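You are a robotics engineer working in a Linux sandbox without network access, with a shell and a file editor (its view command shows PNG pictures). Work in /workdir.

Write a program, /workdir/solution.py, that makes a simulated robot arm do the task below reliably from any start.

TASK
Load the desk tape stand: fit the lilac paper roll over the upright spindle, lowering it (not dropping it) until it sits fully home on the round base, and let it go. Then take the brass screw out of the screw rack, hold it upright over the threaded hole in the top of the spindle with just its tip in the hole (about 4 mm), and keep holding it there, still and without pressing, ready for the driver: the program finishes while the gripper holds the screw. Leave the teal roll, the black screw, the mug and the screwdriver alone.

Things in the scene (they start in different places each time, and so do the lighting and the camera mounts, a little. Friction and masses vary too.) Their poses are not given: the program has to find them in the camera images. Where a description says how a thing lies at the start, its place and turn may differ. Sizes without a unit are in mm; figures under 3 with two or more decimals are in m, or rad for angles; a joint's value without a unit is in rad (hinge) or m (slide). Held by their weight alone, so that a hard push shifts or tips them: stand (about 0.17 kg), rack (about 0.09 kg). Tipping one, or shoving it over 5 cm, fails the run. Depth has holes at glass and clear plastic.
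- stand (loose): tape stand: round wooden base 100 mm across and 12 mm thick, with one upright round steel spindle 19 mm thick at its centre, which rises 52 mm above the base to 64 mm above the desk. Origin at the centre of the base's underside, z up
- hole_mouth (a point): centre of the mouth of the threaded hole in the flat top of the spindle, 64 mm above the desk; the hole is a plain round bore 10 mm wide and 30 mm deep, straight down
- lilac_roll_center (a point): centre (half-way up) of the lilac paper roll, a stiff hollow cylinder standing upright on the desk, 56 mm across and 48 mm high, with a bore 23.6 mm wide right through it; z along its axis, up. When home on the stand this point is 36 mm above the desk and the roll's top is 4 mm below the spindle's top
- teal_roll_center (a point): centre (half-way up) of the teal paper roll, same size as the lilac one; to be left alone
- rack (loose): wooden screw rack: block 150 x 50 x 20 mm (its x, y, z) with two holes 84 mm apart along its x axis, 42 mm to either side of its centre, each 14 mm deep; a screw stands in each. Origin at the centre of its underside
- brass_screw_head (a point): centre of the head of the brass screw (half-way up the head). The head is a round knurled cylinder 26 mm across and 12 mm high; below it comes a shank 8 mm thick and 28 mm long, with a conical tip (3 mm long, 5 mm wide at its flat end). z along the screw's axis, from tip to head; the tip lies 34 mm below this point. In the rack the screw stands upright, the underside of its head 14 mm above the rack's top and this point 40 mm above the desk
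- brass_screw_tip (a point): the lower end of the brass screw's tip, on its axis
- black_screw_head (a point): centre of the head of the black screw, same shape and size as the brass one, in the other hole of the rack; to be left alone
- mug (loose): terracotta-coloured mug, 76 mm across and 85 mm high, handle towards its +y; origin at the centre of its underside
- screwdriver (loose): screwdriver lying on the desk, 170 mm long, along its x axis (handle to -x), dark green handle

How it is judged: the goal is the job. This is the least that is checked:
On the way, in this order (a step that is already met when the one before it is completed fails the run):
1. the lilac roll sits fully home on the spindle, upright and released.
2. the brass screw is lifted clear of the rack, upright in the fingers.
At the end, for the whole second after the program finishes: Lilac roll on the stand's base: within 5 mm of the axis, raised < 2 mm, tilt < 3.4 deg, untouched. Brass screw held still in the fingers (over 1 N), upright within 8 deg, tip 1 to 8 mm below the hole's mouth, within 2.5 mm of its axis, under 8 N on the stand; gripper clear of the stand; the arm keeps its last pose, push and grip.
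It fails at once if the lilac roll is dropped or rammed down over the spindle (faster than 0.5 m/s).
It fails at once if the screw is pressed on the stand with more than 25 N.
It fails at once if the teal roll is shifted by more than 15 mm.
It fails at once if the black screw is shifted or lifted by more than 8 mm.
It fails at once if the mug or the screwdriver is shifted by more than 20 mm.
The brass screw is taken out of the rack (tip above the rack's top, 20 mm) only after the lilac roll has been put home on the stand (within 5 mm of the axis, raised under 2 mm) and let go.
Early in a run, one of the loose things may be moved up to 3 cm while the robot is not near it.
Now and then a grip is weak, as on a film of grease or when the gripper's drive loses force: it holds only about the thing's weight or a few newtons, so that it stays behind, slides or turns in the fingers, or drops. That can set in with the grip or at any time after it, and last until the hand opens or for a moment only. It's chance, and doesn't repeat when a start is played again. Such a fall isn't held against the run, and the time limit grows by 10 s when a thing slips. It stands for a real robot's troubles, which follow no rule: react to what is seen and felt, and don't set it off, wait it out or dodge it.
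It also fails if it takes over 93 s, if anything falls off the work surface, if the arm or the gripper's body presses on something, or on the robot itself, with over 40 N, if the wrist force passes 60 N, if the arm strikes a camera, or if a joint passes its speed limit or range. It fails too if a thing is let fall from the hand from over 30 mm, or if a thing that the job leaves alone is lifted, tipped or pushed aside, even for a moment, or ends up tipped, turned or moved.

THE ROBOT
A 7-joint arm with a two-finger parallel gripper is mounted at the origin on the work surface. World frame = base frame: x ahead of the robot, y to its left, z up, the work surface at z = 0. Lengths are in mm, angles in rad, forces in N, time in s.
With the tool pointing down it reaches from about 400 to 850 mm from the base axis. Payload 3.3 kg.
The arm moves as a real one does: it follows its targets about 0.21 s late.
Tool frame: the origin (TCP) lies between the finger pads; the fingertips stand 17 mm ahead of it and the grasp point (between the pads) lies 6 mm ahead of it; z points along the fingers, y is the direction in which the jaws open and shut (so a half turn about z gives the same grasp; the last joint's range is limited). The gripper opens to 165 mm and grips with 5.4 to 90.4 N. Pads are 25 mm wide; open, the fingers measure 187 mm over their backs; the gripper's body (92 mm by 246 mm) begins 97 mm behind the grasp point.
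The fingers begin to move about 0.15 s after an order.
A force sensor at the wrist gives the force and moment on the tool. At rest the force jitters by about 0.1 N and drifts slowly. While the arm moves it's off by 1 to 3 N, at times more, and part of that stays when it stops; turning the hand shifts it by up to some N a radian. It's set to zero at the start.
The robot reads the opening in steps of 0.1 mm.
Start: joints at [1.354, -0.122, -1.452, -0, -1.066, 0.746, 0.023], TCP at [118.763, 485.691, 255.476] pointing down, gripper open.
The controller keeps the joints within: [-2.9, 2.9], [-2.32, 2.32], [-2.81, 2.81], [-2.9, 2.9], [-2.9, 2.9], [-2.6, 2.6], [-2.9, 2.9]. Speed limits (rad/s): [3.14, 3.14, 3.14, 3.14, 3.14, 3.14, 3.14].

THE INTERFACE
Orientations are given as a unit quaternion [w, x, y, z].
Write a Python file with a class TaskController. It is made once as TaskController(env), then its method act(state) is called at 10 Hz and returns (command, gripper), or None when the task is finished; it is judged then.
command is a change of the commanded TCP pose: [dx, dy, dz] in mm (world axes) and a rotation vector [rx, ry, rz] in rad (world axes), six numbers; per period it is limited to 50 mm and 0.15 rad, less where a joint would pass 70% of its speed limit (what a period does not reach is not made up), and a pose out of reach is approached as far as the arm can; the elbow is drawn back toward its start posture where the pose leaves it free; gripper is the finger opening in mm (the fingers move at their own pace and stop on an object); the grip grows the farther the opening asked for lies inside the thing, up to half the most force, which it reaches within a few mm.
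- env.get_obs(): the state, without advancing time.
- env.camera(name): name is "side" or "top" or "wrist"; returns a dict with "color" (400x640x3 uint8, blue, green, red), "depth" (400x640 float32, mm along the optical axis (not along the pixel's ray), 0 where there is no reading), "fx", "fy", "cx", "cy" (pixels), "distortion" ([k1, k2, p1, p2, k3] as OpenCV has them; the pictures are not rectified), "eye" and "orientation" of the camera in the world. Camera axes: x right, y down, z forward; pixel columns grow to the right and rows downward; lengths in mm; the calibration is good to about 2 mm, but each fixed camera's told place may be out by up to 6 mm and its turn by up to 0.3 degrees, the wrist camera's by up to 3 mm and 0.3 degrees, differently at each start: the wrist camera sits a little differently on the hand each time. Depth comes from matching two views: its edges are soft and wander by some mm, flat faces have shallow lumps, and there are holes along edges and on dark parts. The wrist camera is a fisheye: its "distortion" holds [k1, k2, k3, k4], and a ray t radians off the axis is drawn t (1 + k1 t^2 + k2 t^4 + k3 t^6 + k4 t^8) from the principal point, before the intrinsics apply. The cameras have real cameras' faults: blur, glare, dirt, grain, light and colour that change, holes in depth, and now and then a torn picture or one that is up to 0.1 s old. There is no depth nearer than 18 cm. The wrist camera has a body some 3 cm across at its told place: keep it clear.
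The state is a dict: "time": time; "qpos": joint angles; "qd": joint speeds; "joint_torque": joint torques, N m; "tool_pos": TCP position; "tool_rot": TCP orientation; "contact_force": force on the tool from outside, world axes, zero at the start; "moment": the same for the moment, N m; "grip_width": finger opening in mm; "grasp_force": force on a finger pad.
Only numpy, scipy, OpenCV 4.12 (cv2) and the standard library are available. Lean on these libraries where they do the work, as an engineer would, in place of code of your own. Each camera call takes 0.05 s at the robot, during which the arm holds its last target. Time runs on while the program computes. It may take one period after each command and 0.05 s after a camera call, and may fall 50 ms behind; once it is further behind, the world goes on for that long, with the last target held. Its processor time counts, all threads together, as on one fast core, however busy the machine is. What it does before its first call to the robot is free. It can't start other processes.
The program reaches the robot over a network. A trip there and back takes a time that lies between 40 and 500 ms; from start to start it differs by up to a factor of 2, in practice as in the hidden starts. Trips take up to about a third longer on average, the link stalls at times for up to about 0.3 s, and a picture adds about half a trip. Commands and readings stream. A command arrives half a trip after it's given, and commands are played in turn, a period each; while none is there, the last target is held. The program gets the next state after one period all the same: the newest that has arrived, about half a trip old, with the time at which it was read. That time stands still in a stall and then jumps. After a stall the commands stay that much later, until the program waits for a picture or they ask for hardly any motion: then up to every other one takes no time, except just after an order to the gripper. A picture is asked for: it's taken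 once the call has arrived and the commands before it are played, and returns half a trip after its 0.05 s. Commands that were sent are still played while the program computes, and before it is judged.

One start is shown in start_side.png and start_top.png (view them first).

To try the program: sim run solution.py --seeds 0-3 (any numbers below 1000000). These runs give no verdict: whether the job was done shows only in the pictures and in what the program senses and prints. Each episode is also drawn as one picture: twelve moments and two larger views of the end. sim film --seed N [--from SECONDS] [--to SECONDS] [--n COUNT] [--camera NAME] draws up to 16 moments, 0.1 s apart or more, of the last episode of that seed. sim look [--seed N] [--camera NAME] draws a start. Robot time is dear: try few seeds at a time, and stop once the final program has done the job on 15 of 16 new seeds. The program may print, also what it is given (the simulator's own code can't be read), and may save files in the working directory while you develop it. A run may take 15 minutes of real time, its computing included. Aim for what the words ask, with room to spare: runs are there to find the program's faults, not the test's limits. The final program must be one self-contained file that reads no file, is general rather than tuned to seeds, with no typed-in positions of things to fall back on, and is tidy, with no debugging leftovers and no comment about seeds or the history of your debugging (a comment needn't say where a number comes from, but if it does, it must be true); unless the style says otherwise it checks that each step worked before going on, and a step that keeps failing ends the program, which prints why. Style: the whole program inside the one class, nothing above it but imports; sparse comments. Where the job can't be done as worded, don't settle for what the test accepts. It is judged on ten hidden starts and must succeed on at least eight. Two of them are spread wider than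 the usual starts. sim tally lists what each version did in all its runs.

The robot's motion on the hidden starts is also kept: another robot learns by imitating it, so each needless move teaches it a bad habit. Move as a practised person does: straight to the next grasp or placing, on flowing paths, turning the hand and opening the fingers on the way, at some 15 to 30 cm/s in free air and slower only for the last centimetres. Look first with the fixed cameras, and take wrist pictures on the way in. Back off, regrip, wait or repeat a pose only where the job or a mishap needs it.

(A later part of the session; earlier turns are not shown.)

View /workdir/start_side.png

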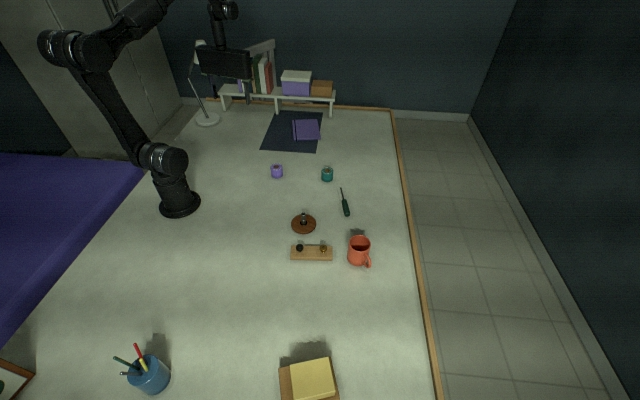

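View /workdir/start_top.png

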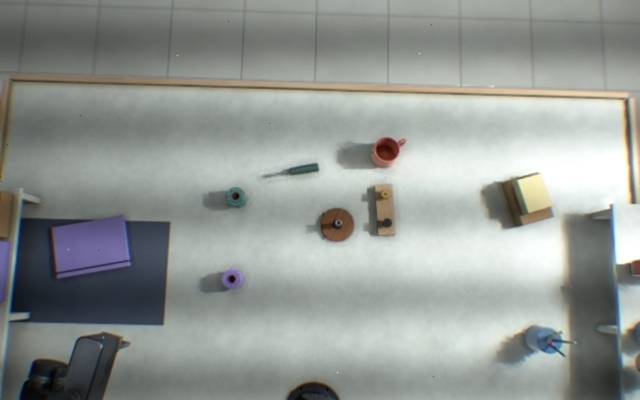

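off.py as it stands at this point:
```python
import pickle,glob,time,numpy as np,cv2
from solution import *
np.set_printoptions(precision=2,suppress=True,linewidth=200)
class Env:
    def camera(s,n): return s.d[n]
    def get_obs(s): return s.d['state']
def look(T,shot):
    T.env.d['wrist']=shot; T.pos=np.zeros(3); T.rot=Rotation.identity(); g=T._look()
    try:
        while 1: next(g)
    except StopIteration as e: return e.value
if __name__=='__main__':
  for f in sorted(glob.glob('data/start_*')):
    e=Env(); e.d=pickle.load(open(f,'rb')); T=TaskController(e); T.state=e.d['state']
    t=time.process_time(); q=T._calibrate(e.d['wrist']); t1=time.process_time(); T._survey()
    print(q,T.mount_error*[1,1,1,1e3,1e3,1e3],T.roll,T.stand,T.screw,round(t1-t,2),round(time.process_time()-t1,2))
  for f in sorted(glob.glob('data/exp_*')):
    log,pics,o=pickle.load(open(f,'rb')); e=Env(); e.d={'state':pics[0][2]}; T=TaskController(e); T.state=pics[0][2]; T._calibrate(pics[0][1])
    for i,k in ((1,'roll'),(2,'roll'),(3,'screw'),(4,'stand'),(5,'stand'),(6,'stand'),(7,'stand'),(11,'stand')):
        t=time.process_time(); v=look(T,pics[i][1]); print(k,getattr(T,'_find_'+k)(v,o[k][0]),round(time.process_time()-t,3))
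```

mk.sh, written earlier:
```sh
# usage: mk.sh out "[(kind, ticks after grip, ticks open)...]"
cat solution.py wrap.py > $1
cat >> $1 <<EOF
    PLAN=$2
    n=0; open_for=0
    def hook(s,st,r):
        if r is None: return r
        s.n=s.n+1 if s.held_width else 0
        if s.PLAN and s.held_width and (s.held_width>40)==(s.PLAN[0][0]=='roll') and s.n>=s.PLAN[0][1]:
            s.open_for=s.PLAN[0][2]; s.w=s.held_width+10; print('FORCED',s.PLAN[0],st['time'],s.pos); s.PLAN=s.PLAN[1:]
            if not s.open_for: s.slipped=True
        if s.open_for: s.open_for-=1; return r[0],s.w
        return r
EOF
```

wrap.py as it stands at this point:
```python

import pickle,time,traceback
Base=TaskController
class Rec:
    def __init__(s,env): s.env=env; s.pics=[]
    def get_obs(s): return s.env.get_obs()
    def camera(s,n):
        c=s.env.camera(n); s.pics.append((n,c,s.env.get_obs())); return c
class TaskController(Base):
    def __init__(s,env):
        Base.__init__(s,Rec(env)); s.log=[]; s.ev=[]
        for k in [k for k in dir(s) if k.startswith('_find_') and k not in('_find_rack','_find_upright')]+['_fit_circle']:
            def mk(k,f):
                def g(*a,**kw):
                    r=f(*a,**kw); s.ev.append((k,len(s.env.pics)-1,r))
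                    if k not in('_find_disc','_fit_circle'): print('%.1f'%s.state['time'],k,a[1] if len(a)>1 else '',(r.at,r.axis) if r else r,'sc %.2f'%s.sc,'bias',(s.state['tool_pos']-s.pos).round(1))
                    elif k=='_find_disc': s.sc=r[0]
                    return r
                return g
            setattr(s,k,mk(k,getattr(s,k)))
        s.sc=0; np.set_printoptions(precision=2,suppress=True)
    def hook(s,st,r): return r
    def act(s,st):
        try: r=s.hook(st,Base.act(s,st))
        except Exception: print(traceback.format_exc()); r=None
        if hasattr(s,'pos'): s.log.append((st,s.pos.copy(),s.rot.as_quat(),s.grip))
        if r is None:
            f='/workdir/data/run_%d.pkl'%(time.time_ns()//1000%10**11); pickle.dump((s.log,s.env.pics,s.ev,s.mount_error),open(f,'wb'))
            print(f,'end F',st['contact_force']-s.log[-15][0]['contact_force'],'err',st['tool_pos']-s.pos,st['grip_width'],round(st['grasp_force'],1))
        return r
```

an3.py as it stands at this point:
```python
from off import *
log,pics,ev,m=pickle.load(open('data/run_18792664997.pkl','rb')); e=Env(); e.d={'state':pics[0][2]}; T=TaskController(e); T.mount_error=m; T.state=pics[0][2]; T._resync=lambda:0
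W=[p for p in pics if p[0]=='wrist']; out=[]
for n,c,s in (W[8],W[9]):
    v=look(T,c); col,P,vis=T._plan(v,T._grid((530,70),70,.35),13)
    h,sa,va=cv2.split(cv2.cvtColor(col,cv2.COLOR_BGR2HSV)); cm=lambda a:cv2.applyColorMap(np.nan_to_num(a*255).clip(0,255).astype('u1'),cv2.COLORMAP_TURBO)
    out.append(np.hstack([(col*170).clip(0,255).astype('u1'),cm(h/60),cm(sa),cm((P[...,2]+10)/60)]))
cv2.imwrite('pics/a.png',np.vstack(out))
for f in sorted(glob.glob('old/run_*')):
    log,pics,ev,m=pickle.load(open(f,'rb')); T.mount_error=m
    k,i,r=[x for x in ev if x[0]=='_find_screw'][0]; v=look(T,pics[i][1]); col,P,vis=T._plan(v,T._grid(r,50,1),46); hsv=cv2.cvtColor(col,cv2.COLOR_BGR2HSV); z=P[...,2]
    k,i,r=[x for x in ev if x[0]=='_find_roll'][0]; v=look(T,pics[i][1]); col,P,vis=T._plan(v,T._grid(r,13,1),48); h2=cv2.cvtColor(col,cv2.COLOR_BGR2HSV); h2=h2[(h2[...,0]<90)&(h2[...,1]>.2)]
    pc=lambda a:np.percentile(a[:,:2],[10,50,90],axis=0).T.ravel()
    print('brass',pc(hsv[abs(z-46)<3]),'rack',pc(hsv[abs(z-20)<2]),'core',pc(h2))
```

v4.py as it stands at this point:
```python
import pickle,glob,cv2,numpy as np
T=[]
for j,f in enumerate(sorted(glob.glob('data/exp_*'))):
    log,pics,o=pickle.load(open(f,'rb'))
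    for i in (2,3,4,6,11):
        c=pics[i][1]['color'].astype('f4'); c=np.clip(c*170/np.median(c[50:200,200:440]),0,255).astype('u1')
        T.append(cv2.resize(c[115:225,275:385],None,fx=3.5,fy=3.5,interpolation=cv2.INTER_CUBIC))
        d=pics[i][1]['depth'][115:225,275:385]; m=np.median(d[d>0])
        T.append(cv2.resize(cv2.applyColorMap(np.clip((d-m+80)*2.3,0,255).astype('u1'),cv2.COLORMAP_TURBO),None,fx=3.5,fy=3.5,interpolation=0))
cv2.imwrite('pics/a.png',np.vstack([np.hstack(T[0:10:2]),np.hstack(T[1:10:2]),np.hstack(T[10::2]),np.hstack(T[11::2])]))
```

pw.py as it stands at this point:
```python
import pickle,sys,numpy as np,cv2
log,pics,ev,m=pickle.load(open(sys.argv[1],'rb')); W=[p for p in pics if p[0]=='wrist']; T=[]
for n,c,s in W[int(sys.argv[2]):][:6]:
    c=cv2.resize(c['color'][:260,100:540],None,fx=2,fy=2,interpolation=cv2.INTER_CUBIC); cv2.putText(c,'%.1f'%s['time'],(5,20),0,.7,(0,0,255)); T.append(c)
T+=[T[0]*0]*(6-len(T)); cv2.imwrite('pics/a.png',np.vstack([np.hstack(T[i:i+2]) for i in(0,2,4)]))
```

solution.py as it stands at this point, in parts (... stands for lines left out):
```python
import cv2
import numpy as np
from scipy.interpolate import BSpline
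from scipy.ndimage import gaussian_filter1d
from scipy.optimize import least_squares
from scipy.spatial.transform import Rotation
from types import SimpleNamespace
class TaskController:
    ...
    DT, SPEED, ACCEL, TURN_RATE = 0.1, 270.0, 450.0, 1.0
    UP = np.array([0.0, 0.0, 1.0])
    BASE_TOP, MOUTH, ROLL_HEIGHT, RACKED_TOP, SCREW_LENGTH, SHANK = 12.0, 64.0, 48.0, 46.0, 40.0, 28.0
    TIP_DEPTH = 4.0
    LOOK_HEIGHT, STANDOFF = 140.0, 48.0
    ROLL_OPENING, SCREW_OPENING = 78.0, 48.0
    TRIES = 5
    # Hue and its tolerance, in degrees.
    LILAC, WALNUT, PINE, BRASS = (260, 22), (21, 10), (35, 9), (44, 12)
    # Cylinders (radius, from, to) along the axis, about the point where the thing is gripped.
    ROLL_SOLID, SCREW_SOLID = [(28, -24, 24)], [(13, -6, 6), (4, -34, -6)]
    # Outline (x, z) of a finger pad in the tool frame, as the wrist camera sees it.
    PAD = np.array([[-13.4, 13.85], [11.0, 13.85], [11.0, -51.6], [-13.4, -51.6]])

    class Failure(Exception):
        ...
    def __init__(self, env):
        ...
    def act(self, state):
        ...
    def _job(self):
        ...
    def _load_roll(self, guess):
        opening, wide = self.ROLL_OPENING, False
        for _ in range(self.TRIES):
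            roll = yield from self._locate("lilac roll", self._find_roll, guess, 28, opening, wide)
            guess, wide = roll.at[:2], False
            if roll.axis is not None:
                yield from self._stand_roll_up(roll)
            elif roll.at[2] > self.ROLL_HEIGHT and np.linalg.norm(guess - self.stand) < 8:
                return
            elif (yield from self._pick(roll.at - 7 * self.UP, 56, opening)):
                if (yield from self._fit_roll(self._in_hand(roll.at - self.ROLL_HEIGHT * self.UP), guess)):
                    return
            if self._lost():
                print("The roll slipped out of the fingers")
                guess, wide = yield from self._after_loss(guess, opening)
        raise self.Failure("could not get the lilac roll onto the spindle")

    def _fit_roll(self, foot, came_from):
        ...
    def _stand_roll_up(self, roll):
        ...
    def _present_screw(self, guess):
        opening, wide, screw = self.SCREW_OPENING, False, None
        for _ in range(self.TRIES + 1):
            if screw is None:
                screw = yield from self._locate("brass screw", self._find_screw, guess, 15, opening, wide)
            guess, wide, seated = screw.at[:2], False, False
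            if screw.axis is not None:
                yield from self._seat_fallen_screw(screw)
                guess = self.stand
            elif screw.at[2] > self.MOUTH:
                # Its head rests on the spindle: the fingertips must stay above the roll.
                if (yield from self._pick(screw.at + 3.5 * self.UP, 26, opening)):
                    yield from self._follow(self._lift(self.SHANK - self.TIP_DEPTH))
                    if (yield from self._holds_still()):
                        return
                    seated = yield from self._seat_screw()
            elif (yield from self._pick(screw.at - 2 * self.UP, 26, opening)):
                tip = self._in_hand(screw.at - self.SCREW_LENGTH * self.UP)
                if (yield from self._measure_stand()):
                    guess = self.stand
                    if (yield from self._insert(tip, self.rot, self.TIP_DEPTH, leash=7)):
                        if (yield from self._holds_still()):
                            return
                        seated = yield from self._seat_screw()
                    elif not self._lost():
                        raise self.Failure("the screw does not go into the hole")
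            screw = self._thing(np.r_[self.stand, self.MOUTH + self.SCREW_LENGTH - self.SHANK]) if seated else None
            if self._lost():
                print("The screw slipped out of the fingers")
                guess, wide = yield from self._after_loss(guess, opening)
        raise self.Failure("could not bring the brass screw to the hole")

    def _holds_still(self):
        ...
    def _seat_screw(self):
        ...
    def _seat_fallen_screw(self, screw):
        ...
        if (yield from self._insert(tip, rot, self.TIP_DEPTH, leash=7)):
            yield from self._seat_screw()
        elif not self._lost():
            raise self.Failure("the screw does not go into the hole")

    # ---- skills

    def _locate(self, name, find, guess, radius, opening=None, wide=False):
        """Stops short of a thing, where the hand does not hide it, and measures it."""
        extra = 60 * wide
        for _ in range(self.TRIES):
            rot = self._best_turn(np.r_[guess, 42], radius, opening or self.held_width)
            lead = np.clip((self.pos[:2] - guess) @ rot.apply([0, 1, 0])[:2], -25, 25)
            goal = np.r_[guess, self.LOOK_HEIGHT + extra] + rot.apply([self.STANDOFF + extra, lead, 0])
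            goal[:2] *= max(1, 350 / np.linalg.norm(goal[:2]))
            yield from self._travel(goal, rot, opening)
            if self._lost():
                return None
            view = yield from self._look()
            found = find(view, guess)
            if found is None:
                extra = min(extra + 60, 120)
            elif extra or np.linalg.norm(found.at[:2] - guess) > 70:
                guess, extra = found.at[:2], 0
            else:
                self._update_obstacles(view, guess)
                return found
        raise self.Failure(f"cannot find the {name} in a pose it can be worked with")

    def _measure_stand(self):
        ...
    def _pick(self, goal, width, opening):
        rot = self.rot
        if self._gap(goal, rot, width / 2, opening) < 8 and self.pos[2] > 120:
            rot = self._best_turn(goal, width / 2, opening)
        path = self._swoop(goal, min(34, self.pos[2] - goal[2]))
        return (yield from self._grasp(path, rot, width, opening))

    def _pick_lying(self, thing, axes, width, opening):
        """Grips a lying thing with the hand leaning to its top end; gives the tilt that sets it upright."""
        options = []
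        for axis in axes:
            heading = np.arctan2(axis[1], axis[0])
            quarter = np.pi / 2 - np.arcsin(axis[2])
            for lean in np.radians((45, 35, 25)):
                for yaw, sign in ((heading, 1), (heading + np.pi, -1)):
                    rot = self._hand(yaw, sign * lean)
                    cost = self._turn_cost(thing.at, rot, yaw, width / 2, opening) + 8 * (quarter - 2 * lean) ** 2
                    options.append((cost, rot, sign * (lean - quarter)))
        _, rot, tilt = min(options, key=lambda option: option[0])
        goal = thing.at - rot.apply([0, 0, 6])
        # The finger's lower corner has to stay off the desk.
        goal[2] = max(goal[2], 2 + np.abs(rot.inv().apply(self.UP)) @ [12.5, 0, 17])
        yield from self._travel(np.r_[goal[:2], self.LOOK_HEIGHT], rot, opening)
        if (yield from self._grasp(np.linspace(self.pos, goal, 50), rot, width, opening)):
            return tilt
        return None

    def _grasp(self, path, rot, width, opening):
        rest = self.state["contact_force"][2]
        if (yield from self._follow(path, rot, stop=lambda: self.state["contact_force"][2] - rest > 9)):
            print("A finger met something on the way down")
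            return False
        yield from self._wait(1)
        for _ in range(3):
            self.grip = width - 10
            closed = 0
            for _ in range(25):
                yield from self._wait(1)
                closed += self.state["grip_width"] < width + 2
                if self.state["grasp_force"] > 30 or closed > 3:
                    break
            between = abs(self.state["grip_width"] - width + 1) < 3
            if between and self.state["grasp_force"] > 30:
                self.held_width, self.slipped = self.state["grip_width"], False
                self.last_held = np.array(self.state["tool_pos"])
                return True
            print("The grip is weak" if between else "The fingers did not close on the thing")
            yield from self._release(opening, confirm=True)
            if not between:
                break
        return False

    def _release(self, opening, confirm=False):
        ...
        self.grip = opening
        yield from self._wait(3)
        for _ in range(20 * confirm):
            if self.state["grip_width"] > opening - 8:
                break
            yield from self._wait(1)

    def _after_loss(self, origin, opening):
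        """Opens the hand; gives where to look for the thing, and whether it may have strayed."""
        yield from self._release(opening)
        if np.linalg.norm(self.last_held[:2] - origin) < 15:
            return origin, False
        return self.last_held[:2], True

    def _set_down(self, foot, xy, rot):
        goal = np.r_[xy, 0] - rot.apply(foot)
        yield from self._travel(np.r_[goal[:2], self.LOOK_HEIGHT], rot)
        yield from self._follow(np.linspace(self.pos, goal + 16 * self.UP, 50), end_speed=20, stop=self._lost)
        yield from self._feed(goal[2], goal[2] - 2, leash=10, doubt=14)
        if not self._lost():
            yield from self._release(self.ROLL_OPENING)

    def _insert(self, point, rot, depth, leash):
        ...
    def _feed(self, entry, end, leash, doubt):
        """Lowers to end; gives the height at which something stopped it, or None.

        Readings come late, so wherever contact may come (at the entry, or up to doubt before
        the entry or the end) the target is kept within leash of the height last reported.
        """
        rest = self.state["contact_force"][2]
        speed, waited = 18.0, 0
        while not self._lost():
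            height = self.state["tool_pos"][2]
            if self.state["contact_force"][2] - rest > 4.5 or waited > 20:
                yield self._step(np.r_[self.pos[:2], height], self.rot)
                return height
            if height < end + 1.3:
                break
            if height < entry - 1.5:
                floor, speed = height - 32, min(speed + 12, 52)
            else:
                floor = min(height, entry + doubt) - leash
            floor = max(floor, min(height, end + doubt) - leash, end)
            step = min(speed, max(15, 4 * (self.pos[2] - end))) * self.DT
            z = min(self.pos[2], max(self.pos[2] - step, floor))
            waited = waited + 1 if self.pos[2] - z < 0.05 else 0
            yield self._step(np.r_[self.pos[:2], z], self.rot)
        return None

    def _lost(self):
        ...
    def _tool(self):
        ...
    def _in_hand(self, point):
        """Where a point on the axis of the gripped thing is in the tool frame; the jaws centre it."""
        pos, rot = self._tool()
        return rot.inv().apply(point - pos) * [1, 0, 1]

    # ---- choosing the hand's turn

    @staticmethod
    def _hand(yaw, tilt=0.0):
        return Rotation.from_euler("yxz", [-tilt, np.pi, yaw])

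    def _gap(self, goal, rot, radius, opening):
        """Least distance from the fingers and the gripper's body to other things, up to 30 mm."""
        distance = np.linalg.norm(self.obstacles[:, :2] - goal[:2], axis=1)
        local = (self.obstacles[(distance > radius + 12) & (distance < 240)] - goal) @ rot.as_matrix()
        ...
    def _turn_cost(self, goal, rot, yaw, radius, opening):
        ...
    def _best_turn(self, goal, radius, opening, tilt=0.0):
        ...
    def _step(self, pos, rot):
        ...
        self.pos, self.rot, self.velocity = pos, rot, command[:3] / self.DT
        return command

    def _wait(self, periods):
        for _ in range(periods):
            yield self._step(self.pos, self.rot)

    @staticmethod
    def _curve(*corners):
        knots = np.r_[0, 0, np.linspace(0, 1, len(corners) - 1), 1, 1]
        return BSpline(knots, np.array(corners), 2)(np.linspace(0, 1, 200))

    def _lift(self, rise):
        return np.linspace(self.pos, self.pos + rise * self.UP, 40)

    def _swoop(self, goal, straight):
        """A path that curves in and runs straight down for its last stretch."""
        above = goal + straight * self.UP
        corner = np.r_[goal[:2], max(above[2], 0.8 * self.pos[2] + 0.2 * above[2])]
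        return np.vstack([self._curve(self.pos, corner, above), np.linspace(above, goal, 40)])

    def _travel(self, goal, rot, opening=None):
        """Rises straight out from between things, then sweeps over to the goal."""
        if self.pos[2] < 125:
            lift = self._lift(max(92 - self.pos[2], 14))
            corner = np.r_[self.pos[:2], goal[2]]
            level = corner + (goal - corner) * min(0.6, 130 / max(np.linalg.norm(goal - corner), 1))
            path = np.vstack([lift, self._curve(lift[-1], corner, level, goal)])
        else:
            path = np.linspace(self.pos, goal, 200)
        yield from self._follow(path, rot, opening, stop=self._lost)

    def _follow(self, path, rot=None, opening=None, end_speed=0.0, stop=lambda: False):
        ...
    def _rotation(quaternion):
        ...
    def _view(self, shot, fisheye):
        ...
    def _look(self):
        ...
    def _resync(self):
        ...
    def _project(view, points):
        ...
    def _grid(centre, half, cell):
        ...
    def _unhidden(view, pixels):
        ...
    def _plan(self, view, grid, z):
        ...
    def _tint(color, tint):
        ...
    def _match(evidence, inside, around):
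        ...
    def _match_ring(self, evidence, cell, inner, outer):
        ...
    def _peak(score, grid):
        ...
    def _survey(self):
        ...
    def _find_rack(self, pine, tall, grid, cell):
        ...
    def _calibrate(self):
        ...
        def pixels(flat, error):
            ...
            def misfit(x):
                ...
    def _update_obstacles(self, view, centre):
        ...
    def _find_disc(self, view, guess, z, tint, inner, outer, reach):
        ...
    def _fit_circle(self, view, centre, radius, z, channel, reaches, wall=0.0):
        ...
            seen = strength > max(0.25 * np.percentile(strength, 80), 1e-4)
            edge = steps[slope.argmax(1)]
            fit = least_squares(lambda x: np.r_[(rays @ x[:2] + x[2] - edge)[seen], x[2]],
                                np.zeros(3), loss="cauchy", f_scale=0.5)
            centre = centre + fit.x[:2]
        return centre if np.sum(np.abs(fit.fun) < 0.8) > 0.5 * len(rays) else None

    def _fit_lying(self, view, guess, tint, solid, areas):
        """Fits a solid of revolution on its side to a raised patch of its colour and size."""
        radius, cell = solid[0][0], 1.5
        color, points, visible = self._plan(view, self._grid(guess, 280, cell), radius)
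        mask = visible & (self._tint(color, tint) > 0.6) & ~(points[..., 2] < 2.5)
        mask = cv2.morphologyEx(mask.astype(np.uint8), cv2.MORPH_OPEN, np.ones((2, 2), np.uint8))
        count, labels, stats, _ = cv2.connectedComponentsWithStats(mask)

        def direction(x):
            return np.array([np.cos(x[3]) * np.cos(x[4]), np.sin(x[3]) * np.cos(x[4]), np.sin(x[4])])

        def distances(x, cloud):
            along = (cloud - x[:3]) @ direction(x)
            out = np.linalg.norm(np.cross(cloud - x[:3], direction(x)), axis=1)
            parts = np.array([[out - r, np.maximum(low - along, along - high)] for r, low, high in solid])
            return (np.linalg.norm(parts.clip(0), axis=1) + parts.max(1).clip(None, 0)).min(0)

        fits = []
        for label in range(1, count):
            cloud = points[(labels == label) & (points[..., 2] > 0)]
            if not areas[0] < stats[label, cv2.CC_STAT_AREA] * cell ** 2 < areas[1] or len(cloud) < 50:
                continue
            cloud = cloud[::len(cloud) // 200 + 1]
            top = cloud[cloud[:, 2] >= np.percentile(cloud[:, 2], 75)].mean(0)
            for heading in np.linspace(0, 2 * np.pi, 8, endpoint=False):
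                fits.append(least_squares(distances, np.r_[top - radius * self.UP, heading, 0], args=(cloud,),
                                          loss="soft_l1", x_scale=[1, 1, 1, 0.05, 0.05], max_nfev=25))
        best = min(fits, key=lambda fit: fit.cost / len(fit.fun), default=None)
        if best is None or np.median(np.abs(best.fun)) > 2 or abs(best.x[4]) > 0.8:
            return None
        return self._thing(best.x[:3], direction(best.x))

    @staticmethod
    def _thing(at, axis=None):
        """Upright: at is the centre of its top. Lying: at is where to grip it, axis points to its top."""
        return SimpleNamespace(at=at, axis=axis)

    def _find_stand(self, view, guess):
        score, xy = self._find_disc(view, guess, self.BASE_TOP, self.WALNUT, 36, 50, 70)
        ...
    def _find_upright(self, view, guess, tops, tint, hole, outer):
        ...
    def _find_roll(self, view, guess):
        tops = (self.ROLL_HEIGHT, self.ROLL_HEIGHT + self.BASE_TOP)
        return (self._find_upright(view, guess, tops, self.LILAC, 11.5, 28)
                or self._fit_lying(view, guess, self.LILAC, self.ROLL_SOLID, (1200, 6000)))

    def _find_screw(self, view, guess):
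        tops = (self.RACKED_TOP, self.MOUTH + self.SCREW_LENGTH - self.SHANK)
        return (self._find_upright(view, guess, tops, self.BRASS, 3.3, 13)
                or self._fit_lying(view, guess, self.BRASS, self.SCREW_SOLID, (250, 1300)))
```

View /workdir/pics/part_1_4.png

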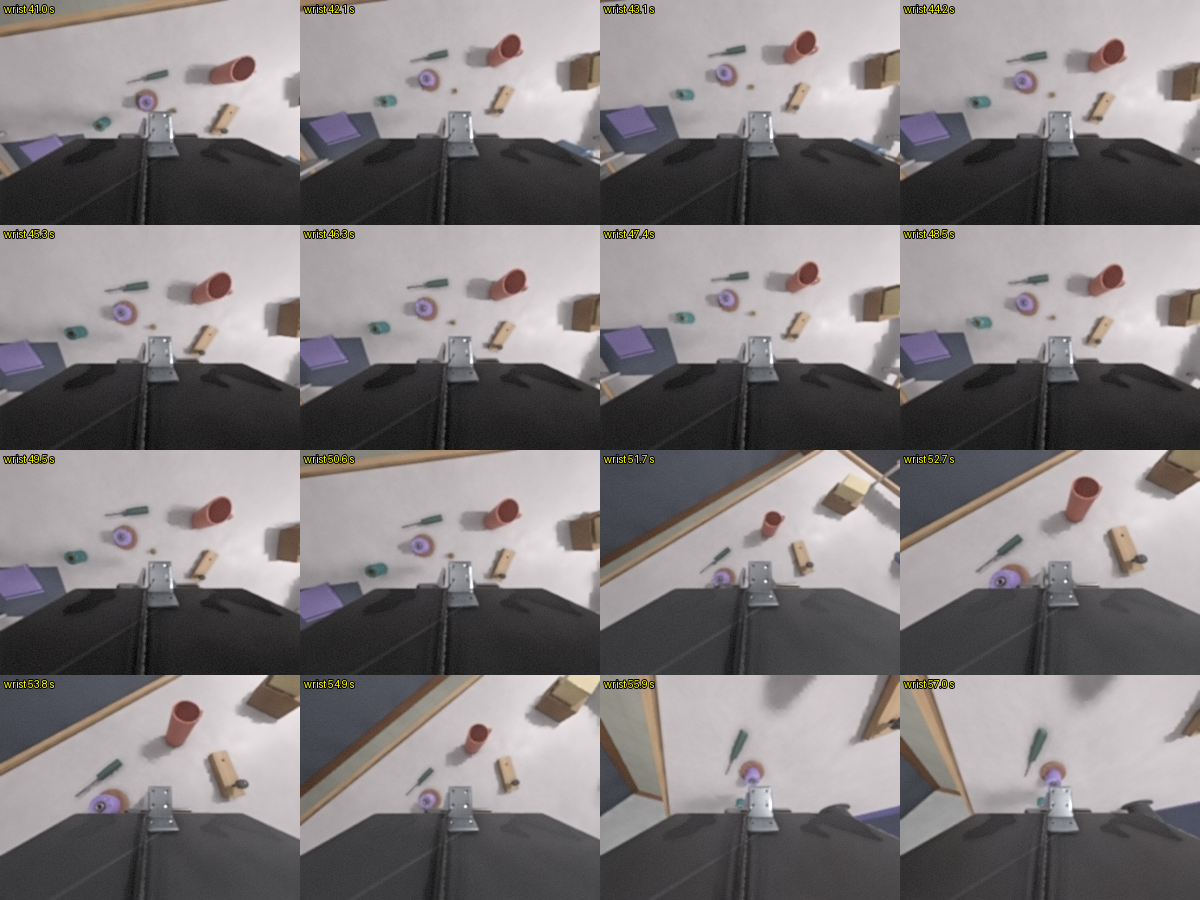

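```bash
cd /workdir; python3 - <<'E'
s=open('solution.py').read()
def rep(a,b):
    global s
    assert s.count(a)==1,a
    s=s.replace(a,b)
rep("(35, 9), (44, 12)","(33, 9), (41, 8)")
a=s.index("    def _fit_lying"); b=s.index("    @staticmethod\n    def _thing")
s=s[:a]+'''    def _find_lying(self, view, guess, tint, vivid, solid, areas):
        """Fits a solid of revolution on its side to a raised patch of its colour and size."""
        radius, cell = solid[0][0], 1.25
        grid = self._grid(guess, 260, cell)
        color, points, visible = self._plan(view, grid, radius)
        mask = visible & (self._tint(color, tint) > 0.7) & (color.min(2) < (1 - vivid) * color.max(2))
        outlines, _ = cv2.findContours(mask.astype(np.uint8), cv2.RETR_EXTERNAL, cv2.CHAIN_APPROX_NONE)
        for outline in outlines:
            if not areas[0] < cv2.contourArea(outline) * cell ** 2 < areas[1]:
                continue
            patch = cv2.drawContours(np.zeros(mask.shape, np.uint8), [outline], 0, 1, cv2.FILLED)
            cloud = points[(cv2.erode(patch, np.ones((5, 5))) > 0) & mask & (points[..., 2] > 4)]
            if len(cloud) > 40:
                rim = grid[outline[:, 0, 1], outline[:, 0, 0]]
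                rim = np.insert(rim[::len(rim) // 60 + 1], 2, radius, axis=1)
                found = self._fit_solid(solid, cloud[::len(cloud) // 60 + 1], view.eye, rim)
                if found is not None:
                    return found
        return None

    def _fit_solid(self, solid, cloud, eye, rim):
        """The pose whose surface holds the cloud and is grazed by the rays from the eye through the rim."""
        top = np.percentile(cloud[:, 2], 90)
        levels = np.linspace(top - 2.6 * solid[0][0], top + 2, 28)
        rays = eye + (rim - eye)[:, None] * ((eye[2] - levels) / (eye[2] - rim[0, 2]))[:, None]

        def axis(x):
            return np.array([np.cos(x[3]) * np.cos(x[4]), np.sin(x[3]) * np.cos(x[4]), np.sin(x[4])])

        def distance(x, points):
            offset = points - x[:3]
            along = offset @ axis(x)
            out = np.sqrt(np.abs((offset ** 2).sum(-1) - along ** 2))
            gaps = [(out - r, np.maximum(low - along, along - high)) for r, low, high in solid]
            return np.min([np.hypot(a.clip(0), b.clip(0)) + np.maximum(a, b).clip(None, 0) for a, b in gaps], 0)

        def misfit(x):
            return np.r_[distance(x, rays).min(1) - x[5], 0.6 * distance(x, cloud), 3 * x[5]]

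        centre = np.r_[np.median(cloud[:, :2], axis=0), top - solid[0][0]]
        fits = [least_squares(misfit, np.r_[centre, heading, 0.2, 0], loss="soft_l1", ftol=1e-3, max_nfev=20,
                              x_scale=[1, 1, 1, 0.05, 0.05, 1]) for heading in np.arange(8) * np.pi / 4]
        best = min(fits, key=lambda fit: fit.cost)
        if np.percentile(np.abs(best.fun), 90) > 1.8 or axis(best.x)[2] < -0.3:
            return None
        return self._thing(best.x[:3], axis(best.x))

'''+s[b:]
rep("self._fit_lying(view, guess, self.LILAC, self.ROLL_SOLID, (1200, 6000))","self._find_lying(view, guess, self.LILAC, 0.16, self.ROLL_SOLID, (1800, 5500))")
rep("self._fit_lying(view, guess, self.BRASS, self.SCREW_SOLID, (250, 1300))","self._find_lying(view, guess, self.BRASS, 0.28, self.SCREW_SOLID, (330, 1100))")
rep('''        if (yield from self._grasp(np.linspace(self.pos, goal, 50), rot, width, opening)):
            return tilt
        return None

    def _grasp(self, path, rot, width, opening):
        rest = self.state["contact_force"][2]
        if (yield from self._follow(path, rot, stop=lambda: self.state["contact_force"][2] - rest > 9)):
            print("A finger met something on the way down")
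            return False
        yield from self._wait(1)
''','''        yield from self._follow(np.linspace(self.pos, goal + 40 * self.UP, 50), end_speed=18)
        if (yield from self._feed(goal[2], goal[2], leash=14, doubt=40)) is not None:
            print("A finger met something on the way down")
            return None
        return tilt if (yield from self._grasp(width, opening)) else None

    def _grasp(self, width, opening):
''')
rep('''        return (yield from self._grasp(path, rot, width, opening))
''','''        rest = self.state["contact_force"][2]
        if (yield from self._follow(path, rot, stop=lambda: self.state["contact_force"][2] - rest > 9)):
            print("A finger met something on the way down")
            return False
        yield from self._wait(1)
        return (yield from self._grasp(width, opening))
''')
rep("np.radians((45, 35, 25))","np.radians((45, 35, 25, 15))")
open('solution.py','w').write(s)
w=open('wrap.py').read()
w=w.replace("'_find_upright')","'_find_upright','_find_lying')").replace("        if r is None:\n","        if st['time']>92: r=None\n        if r is None:\n")
open('wrap.py','w').write(w)
E
cat > an4.py <<'E'
from off import *
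import solution,sys
ls=solution.least_squares
def mk(f):
    log,pics,ev,m=pickle.load(open(f,'rb')); e=Env(); e.d={'state':pics[0][2]}; T=TaskController(e); T.mount_error=m; T.state=pics[0][2]; T._resync=lambda:0
    return T,[p for p in pics if p[0]=='wrist']
fits=[]
def spy(*a,**k):
    r=ls(*a,**k)
    if len(r.x)==6: fits.append(r)
    return r
solution.least_squares=spy
def run(T,c,k,g):
    fits.clear(); t=time.process_time(); r=getattr(T,'_find_'+k)(look(T,c),np.array(g,float)); print(r,round(time.process_time()-t,2))
    for i in range(0,len(fits),8):
        F=sorted(fits[i:i+8],key=lambda f:f.cost); print('    ',F[0].x,np.percentile(abs(F[0].fun),[50,90]),np.array([f.cost for f in F]).round())
if __name__=='__main__':
    T,W=mk('data/run_18792664997.pkl')
    for n,c,s in W[8:]: run(T,c,'screw',(520,150))
    log,pics,o=pickle.load(open(sorted(glob.glob('data/exp_*'))[0],'rb')); T.state=pics[0][2]; T.env.d['wrist']=pics[0][1]; T._calibrate()
    run(T,pics[11][1],'roll',(600,240))
E
python3 an4.py
```

```text
namespace(at=array([508.71,  58.87,  22.34]), axis=array([0.22, 0.86, 0.46])) 0.33
     [508.71  58.87  22.34   1.33   0.47  -0.5 ] [0.51 1.5 ] [32. 33. 73. 73. 75. 77. 96. 97.]
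namespace(at=array([506.93,  61.42,  24.43]), axis=array([0.13, 0.69, 0.71])) 0.31
     [506.93  61.42  24.43   1.39   0.8   -0.65] [0.21 0.69] [ 7.  7. 70. 73. 74. 77. 80. 82.]
None 0.13
None 0.11
None 0.31
     [503.91  60.46  20.92   4.66  -0.45  -1.26] [0.53 1.11] [18. 19. 23. 29. 30. 31. 31. 32.]
namespace(at=array([599.91, 233.13,  27.78]), axis=array([ 0.86, -0.52, -0.02])) 0.28
     [599.91 233.13  27.78  -0.54  -0.02  -0.47] [0.34 0.67] [ 9.  9.  9. 11. 60. 61. 61. 92.]
```

```bash
cd /workdir; python3 - <<'E'
s=open('solution.py').read()
def rep(a,b):
    global s
    assert s.count(a)==1,a
    s=s.replace(a,b)
rep('''        for outline in outlines:
            if not areas''','''        fits = []
        for outline in outlines:
            if not areas''')
rep('''                found = self._fit_solid(solid, cloud[::len(cloud) // 60 + 1], view.eye, rim)
                if found is not None:
                    return found
        return None
''','''                fits.append(self._fit_solid(solid, cloud[::len(cloud) // 60 + 1], view.eye, rim))
        misfit, at, axis = min(fits, key=lambda fit: fit[0], default=(np.inf, None, None))
        return self._thing(at, axis, sure=misfit < 1.3 and axis[2] > -0.3) if misfit < 2.5 else None
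''')
rep('''        if np.percentile(np.abs(best.fun), 90) > 1.8 or axis(best.x)[2] < -0.3:
            return None
        return self._thing(best.x[:3], axis(best.x))
''','''        return np.percentile(np.abs(best.fun), 90), best.x[:3], axis(best.x)
''')
rep("def _thing(at, axis=None):","def _thing(at, axis=None, sure=True):")
rep("SimpleNamespace(at=at, axis=axis)","SimpleNamespace(at=at, axis=axis, sure=sure)")
rep("elif extra or np.linalg.norm(found.at[:2] - guess) > 70:","elif extra or not found.sure or np.linalg.norm(found.at[:2] - guess) > 70:")
rep("opening=None, wide=False):","opening=None):")
rep("extra = 60 * wide","extra = 0")
rep("opening, wide = self.ROLL_OPENING, False","opening = self.ROLL_OPENING")
rep("28, opening, wide)","28, opening)")
rep("guess, wide = roll.at[:2], False","guess = roll.at[:2]")
rep("opening, wide, screw = self.SCREW_OPENING, False, None","opening, screw = self.SCREW_OPENING, None")
rep("15, opening, wide)","15, opening)")
rep("guess, wide, seated = screw.at[:2], False, False","guess, seated = screw.at[:2], False")
s=s.replace('''                guess, wide = yield from self._after_loss(guess, opening)
''','''                guess = self.last_held[:2]
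                yield from self._release(opening)
''')
a=s.index("    def _after_loss"); b=s.index("    def _set_down"); s=s[:a]+s[b:]
open('solution.py','w').write(s)
E
mv data/run_* old/; sh mk.sh drop.py "[('screw',18,3)]"; sh mk.sh lie.py "[('screw',25,0)]"; cat >> lie.py <<'E'
    once=True
    def _fit_roll(s,foot,xy):
        if not s.once: return (yield from Base._fit_roll(s,foot,xy))
        s.once=False; y=np.arctan2(-xy[1],-xy[0])+1.3
        yield from s._travel(np.r_[xy,140],s._hand(y,1.0)); yield from s._follow(np.linspace(s.pos,np.r_[xy,52],30)); yield from s._wait(3); yield from s._release(78); return False
E
sim run drop.py --seeds 4-5; sim run lie.py --seeds 6
```

```text
seed 4: ran (33.67 s, 1.56 s of it while the program computed)
  peaks (forces smoothed over 0.04 s; joint_speed as a share of its limit): {'wrist_N': 6.04, 'joint_speed': 0.18}
  printed:
    5.8 _find_roll [464. 248.] (array([467.22, 247.73,  48.  ]), None) sc 0.90 bias [0. 0. 0.]
    11.4 _find_stand [644.  92.] (array([650.45,  95.76,  12.  ]), None) sc 0.92 bias [ 0.2 -0.   0.1]
    19.1 _find_screw [ 553.42 -267.07] (array([ 556.8 , -265.86,   46.  ]), None) sc 0.97 bias [0.  0.1 0.2]
    FORCED ('screw', 18, 3) 23.0667 [581.78 -65.33 140.  ]
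    The screw slipped out of the fingers
    26.8 _find_screw [588.2   -9.48] (array([596.45,  13.25,  20.78]), array([ 0.86, -0.02,  0.51])) sc 0.15 bias [ 0.2 -0.1 -0.1]
    28.3 _find_screw [596.45  13.25] (array([596.76,  13.87,  20.93]), array([0.1 , 0.82, 0.57])) sc 0.15 bias [ 0.1 -0.1 -0.1]
    29.5 _find_screw [596.76  13.87] (array([596.98,  13.94,  20.78]), array([0.07, 0.79, 0.61])) sc 0.15 bias [-0. -0.  0.]
    30.8 _find_screw [596.98  13.94] (array([597.22,  13.12,  21.15]), array([ 0.62, -0.5 ,  0.6 ])) sc 0.15 bias [-0. -0. -0.]
    31.9 _find_screw [597.22  13.12] (array([597.31,  13.41,  21.04]), array([ 0.66, -0.39,  0.64])) sc 0.15 bias [-0.  -0.1  0. ]
    Giving up: cannot find the brass screw in a pose it can be worked with
    /workdir/data/run_19100366635.pkl end F [-0.09 -0.24 -0.44] err [-0.25  0.05  0.  ] 47.994 0.0
seed 5: ran (31.98 s, 1.56 s of it while the program computed)
  peaks (forces smoothed over 0.04 s; joint_speed as a share of its limit): {'wrist_N': 5.69, 'joint_speed': 0.27}
  printed:
    5.5 _find_roll [508. 176.] (array([528.77, 159.38,  48.  ]), None) sc 0.92 bias [0. 0. 0.]
    10.6 _find_stand [636.  44.] (array([637.17,  47.98,  12.  ]), None) sc 0.86 bias [ 0.1  0.  -0. ]
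    17.8 _find_screw [ 501.42 -224.93] (array([ 504.5 , -229.02,   46.  ]), None) sc 0.98 bias [ 0.1  0.  -0. ]
    FORCED ('screw', 18, 3) 21.65 [566.75 -38.02 140.  ]
    23.3 _find_stand [637.17  47.98] (array([637.76,  47.93,  12.  ]), None) sc 0.79 bias [-0.  -0.4 -0. ]
    The screw slipped out of the fingers
    25.4 _find_screw [578.    -1.09] (array([586.6 ,  10.43,  23.82]), array([0.54, 0.61, 0.58])) sc 0.15 bias [ 0.1 -0.3  0.1]
    26.9 _find_screw [586.6   10.43] (array([586.46,   9.13,   9.64]), array([0.61, 0.59, 0.52])) sc 0.18 bias [-0.2  0.4 -0.2]
    28.0 _find_screw [586.46   9.13] (array([586.39,  11.43,  24.15]), array([0.6 , 0.56, 0.56])) sc 0.18 bias [0.1 0.  0. ]
    29.3 _find_screw [586.39  11.43] (array([586.19,  11.15,  23.87]), array([0.52, 0.44, 0.73])) sc 0.18 bias [ 0.  -0.2  0. ]
    30.3 _find_screw [586.19  11.15] (array([586.16,  11.42,  23.78]), array([0.56, 0.61, 0.56])) sc 0.18 bias [0.1 0.1 0. ]
    Giving up: cannot find the brass screw in a pose it can be worked with
    /workdir/data/run_19102815893.pkl end F [-0.61 -0.01 -0.06] err [0.11 0.2  0.02] 47.994 0.0
seed 4 drawn, picture: /workdir/pics/film_22_4.png
seed 5 drawn, picture: /workdir/pics/film_22_5.png
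2 run
seed 6: ran (39.53 s, 0.38 s of it while the program computed)
  peaks (forces smoothed over 0.04 s; joint_speed as a share of its limit): {'wrist_N': 40.0, 'joint_speed': 0.43}
  printed:
    5.0 _find_roll [552. 348.] (array([553.58, 353.07,  48.  ]), None) sc 0.93 bias [0. 0. 0.]
    14.9 _find_roll [553.58 353.07] (array([565.94, 345.35,  48.  ]), None) sc 0.52 bias [0. 0. 0.]
    The fingers did not close on the thing
    20.1 _find_roll [565.94 345.35] (array([568.74, 343.86,  48.  ]), None) sc 0.54 bias [0. 0. 0.]
    26.3 _find_stand [456. -52.] (array([454.18, -48.73,  12.  ]), None) sc 0.79 bias [-0.3  0.5 -0.1]
    Met the top of the spindle; trying a little to one side
    The roll slipped out of the fingers
    32.3 _find_roll [462.06 -47.16] None sc 0.11 bias [-0.   0.1  0. ]
    34.2 _find_roll [462.06 -47.16] None sc 0.21 bias [-0.1  0.  -0.1]
    36.0 _find_roll [462.06 -47.16] None sc 0.16 bias [-0.1 -0.  -0. ]
    37.0 _find_roll [462.06 -47.16] None sc 0.16 bias [-0.   0.1  0.1]
    38.0 _find_roll [462.06 -47.16] None sc 0.15 bias [-0.   0.1  0. ]
    Giving up: cannot find the lilac roll in a pose it can be worked with
    /workdir/data/run_19227958478.pkl end F [ 0.19 -0.    0.36] err [0.2  1.73 0.09] 77.976 0.0
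seed 6 drawn, picture: /workdir/pics/film_23_6.png
1 run
```

```bash
cd /workdir; cat > pz.py <<'E'
import pickle,sys,numpy as np,cv2
T=[]
for a in sys.argv[1:]:
    f,ii=a.split(':'); log,pics,ev,m=pickle.load(open(f,'rb')); W=[p for p in pics if p[0]=='wrist']
    for i in ii.split(','):
        n,c,s=W[int(i)]; d=c['depth'][70:220,245:415]; md=np.median(d[d>0])
        im=c['color'].astype('f4'); im=np.clip(im*170/np.median(im[50:200,200:440]),0,255).astype('u1')
        im=cv2.resize(im[70:220,245:415],None,fx=2.7,fy=2.7,interpolation=cv2.INTER_CUBIC); cv2.putText(im,'%.1f'%s['time'],(5,20),0,.7,(0,0,255))
        T.append(np.vstack([im,cv2.resize(cv2.applyColorMap(np.clip((d-md+80)*2.3,0,255).astype('u1'),cv2.COLORMAP_TURBO),im.shape[1::-1],interpolation=0)]))
T+=[T[0]*0]*(-len(T)%4); cv2.imwrite('pics/a.png',np.vstack([np.hstack(T[i:i+4]) for i in range(0,len(T),4)]))
E
python3 pz.py data/run_19100366635.pkl:-5,-1 data/run_19102815893.pkl:-5,-1 data/run_19227958478.pkl:2,3,4,5
```

View /workdir/pics/a.png

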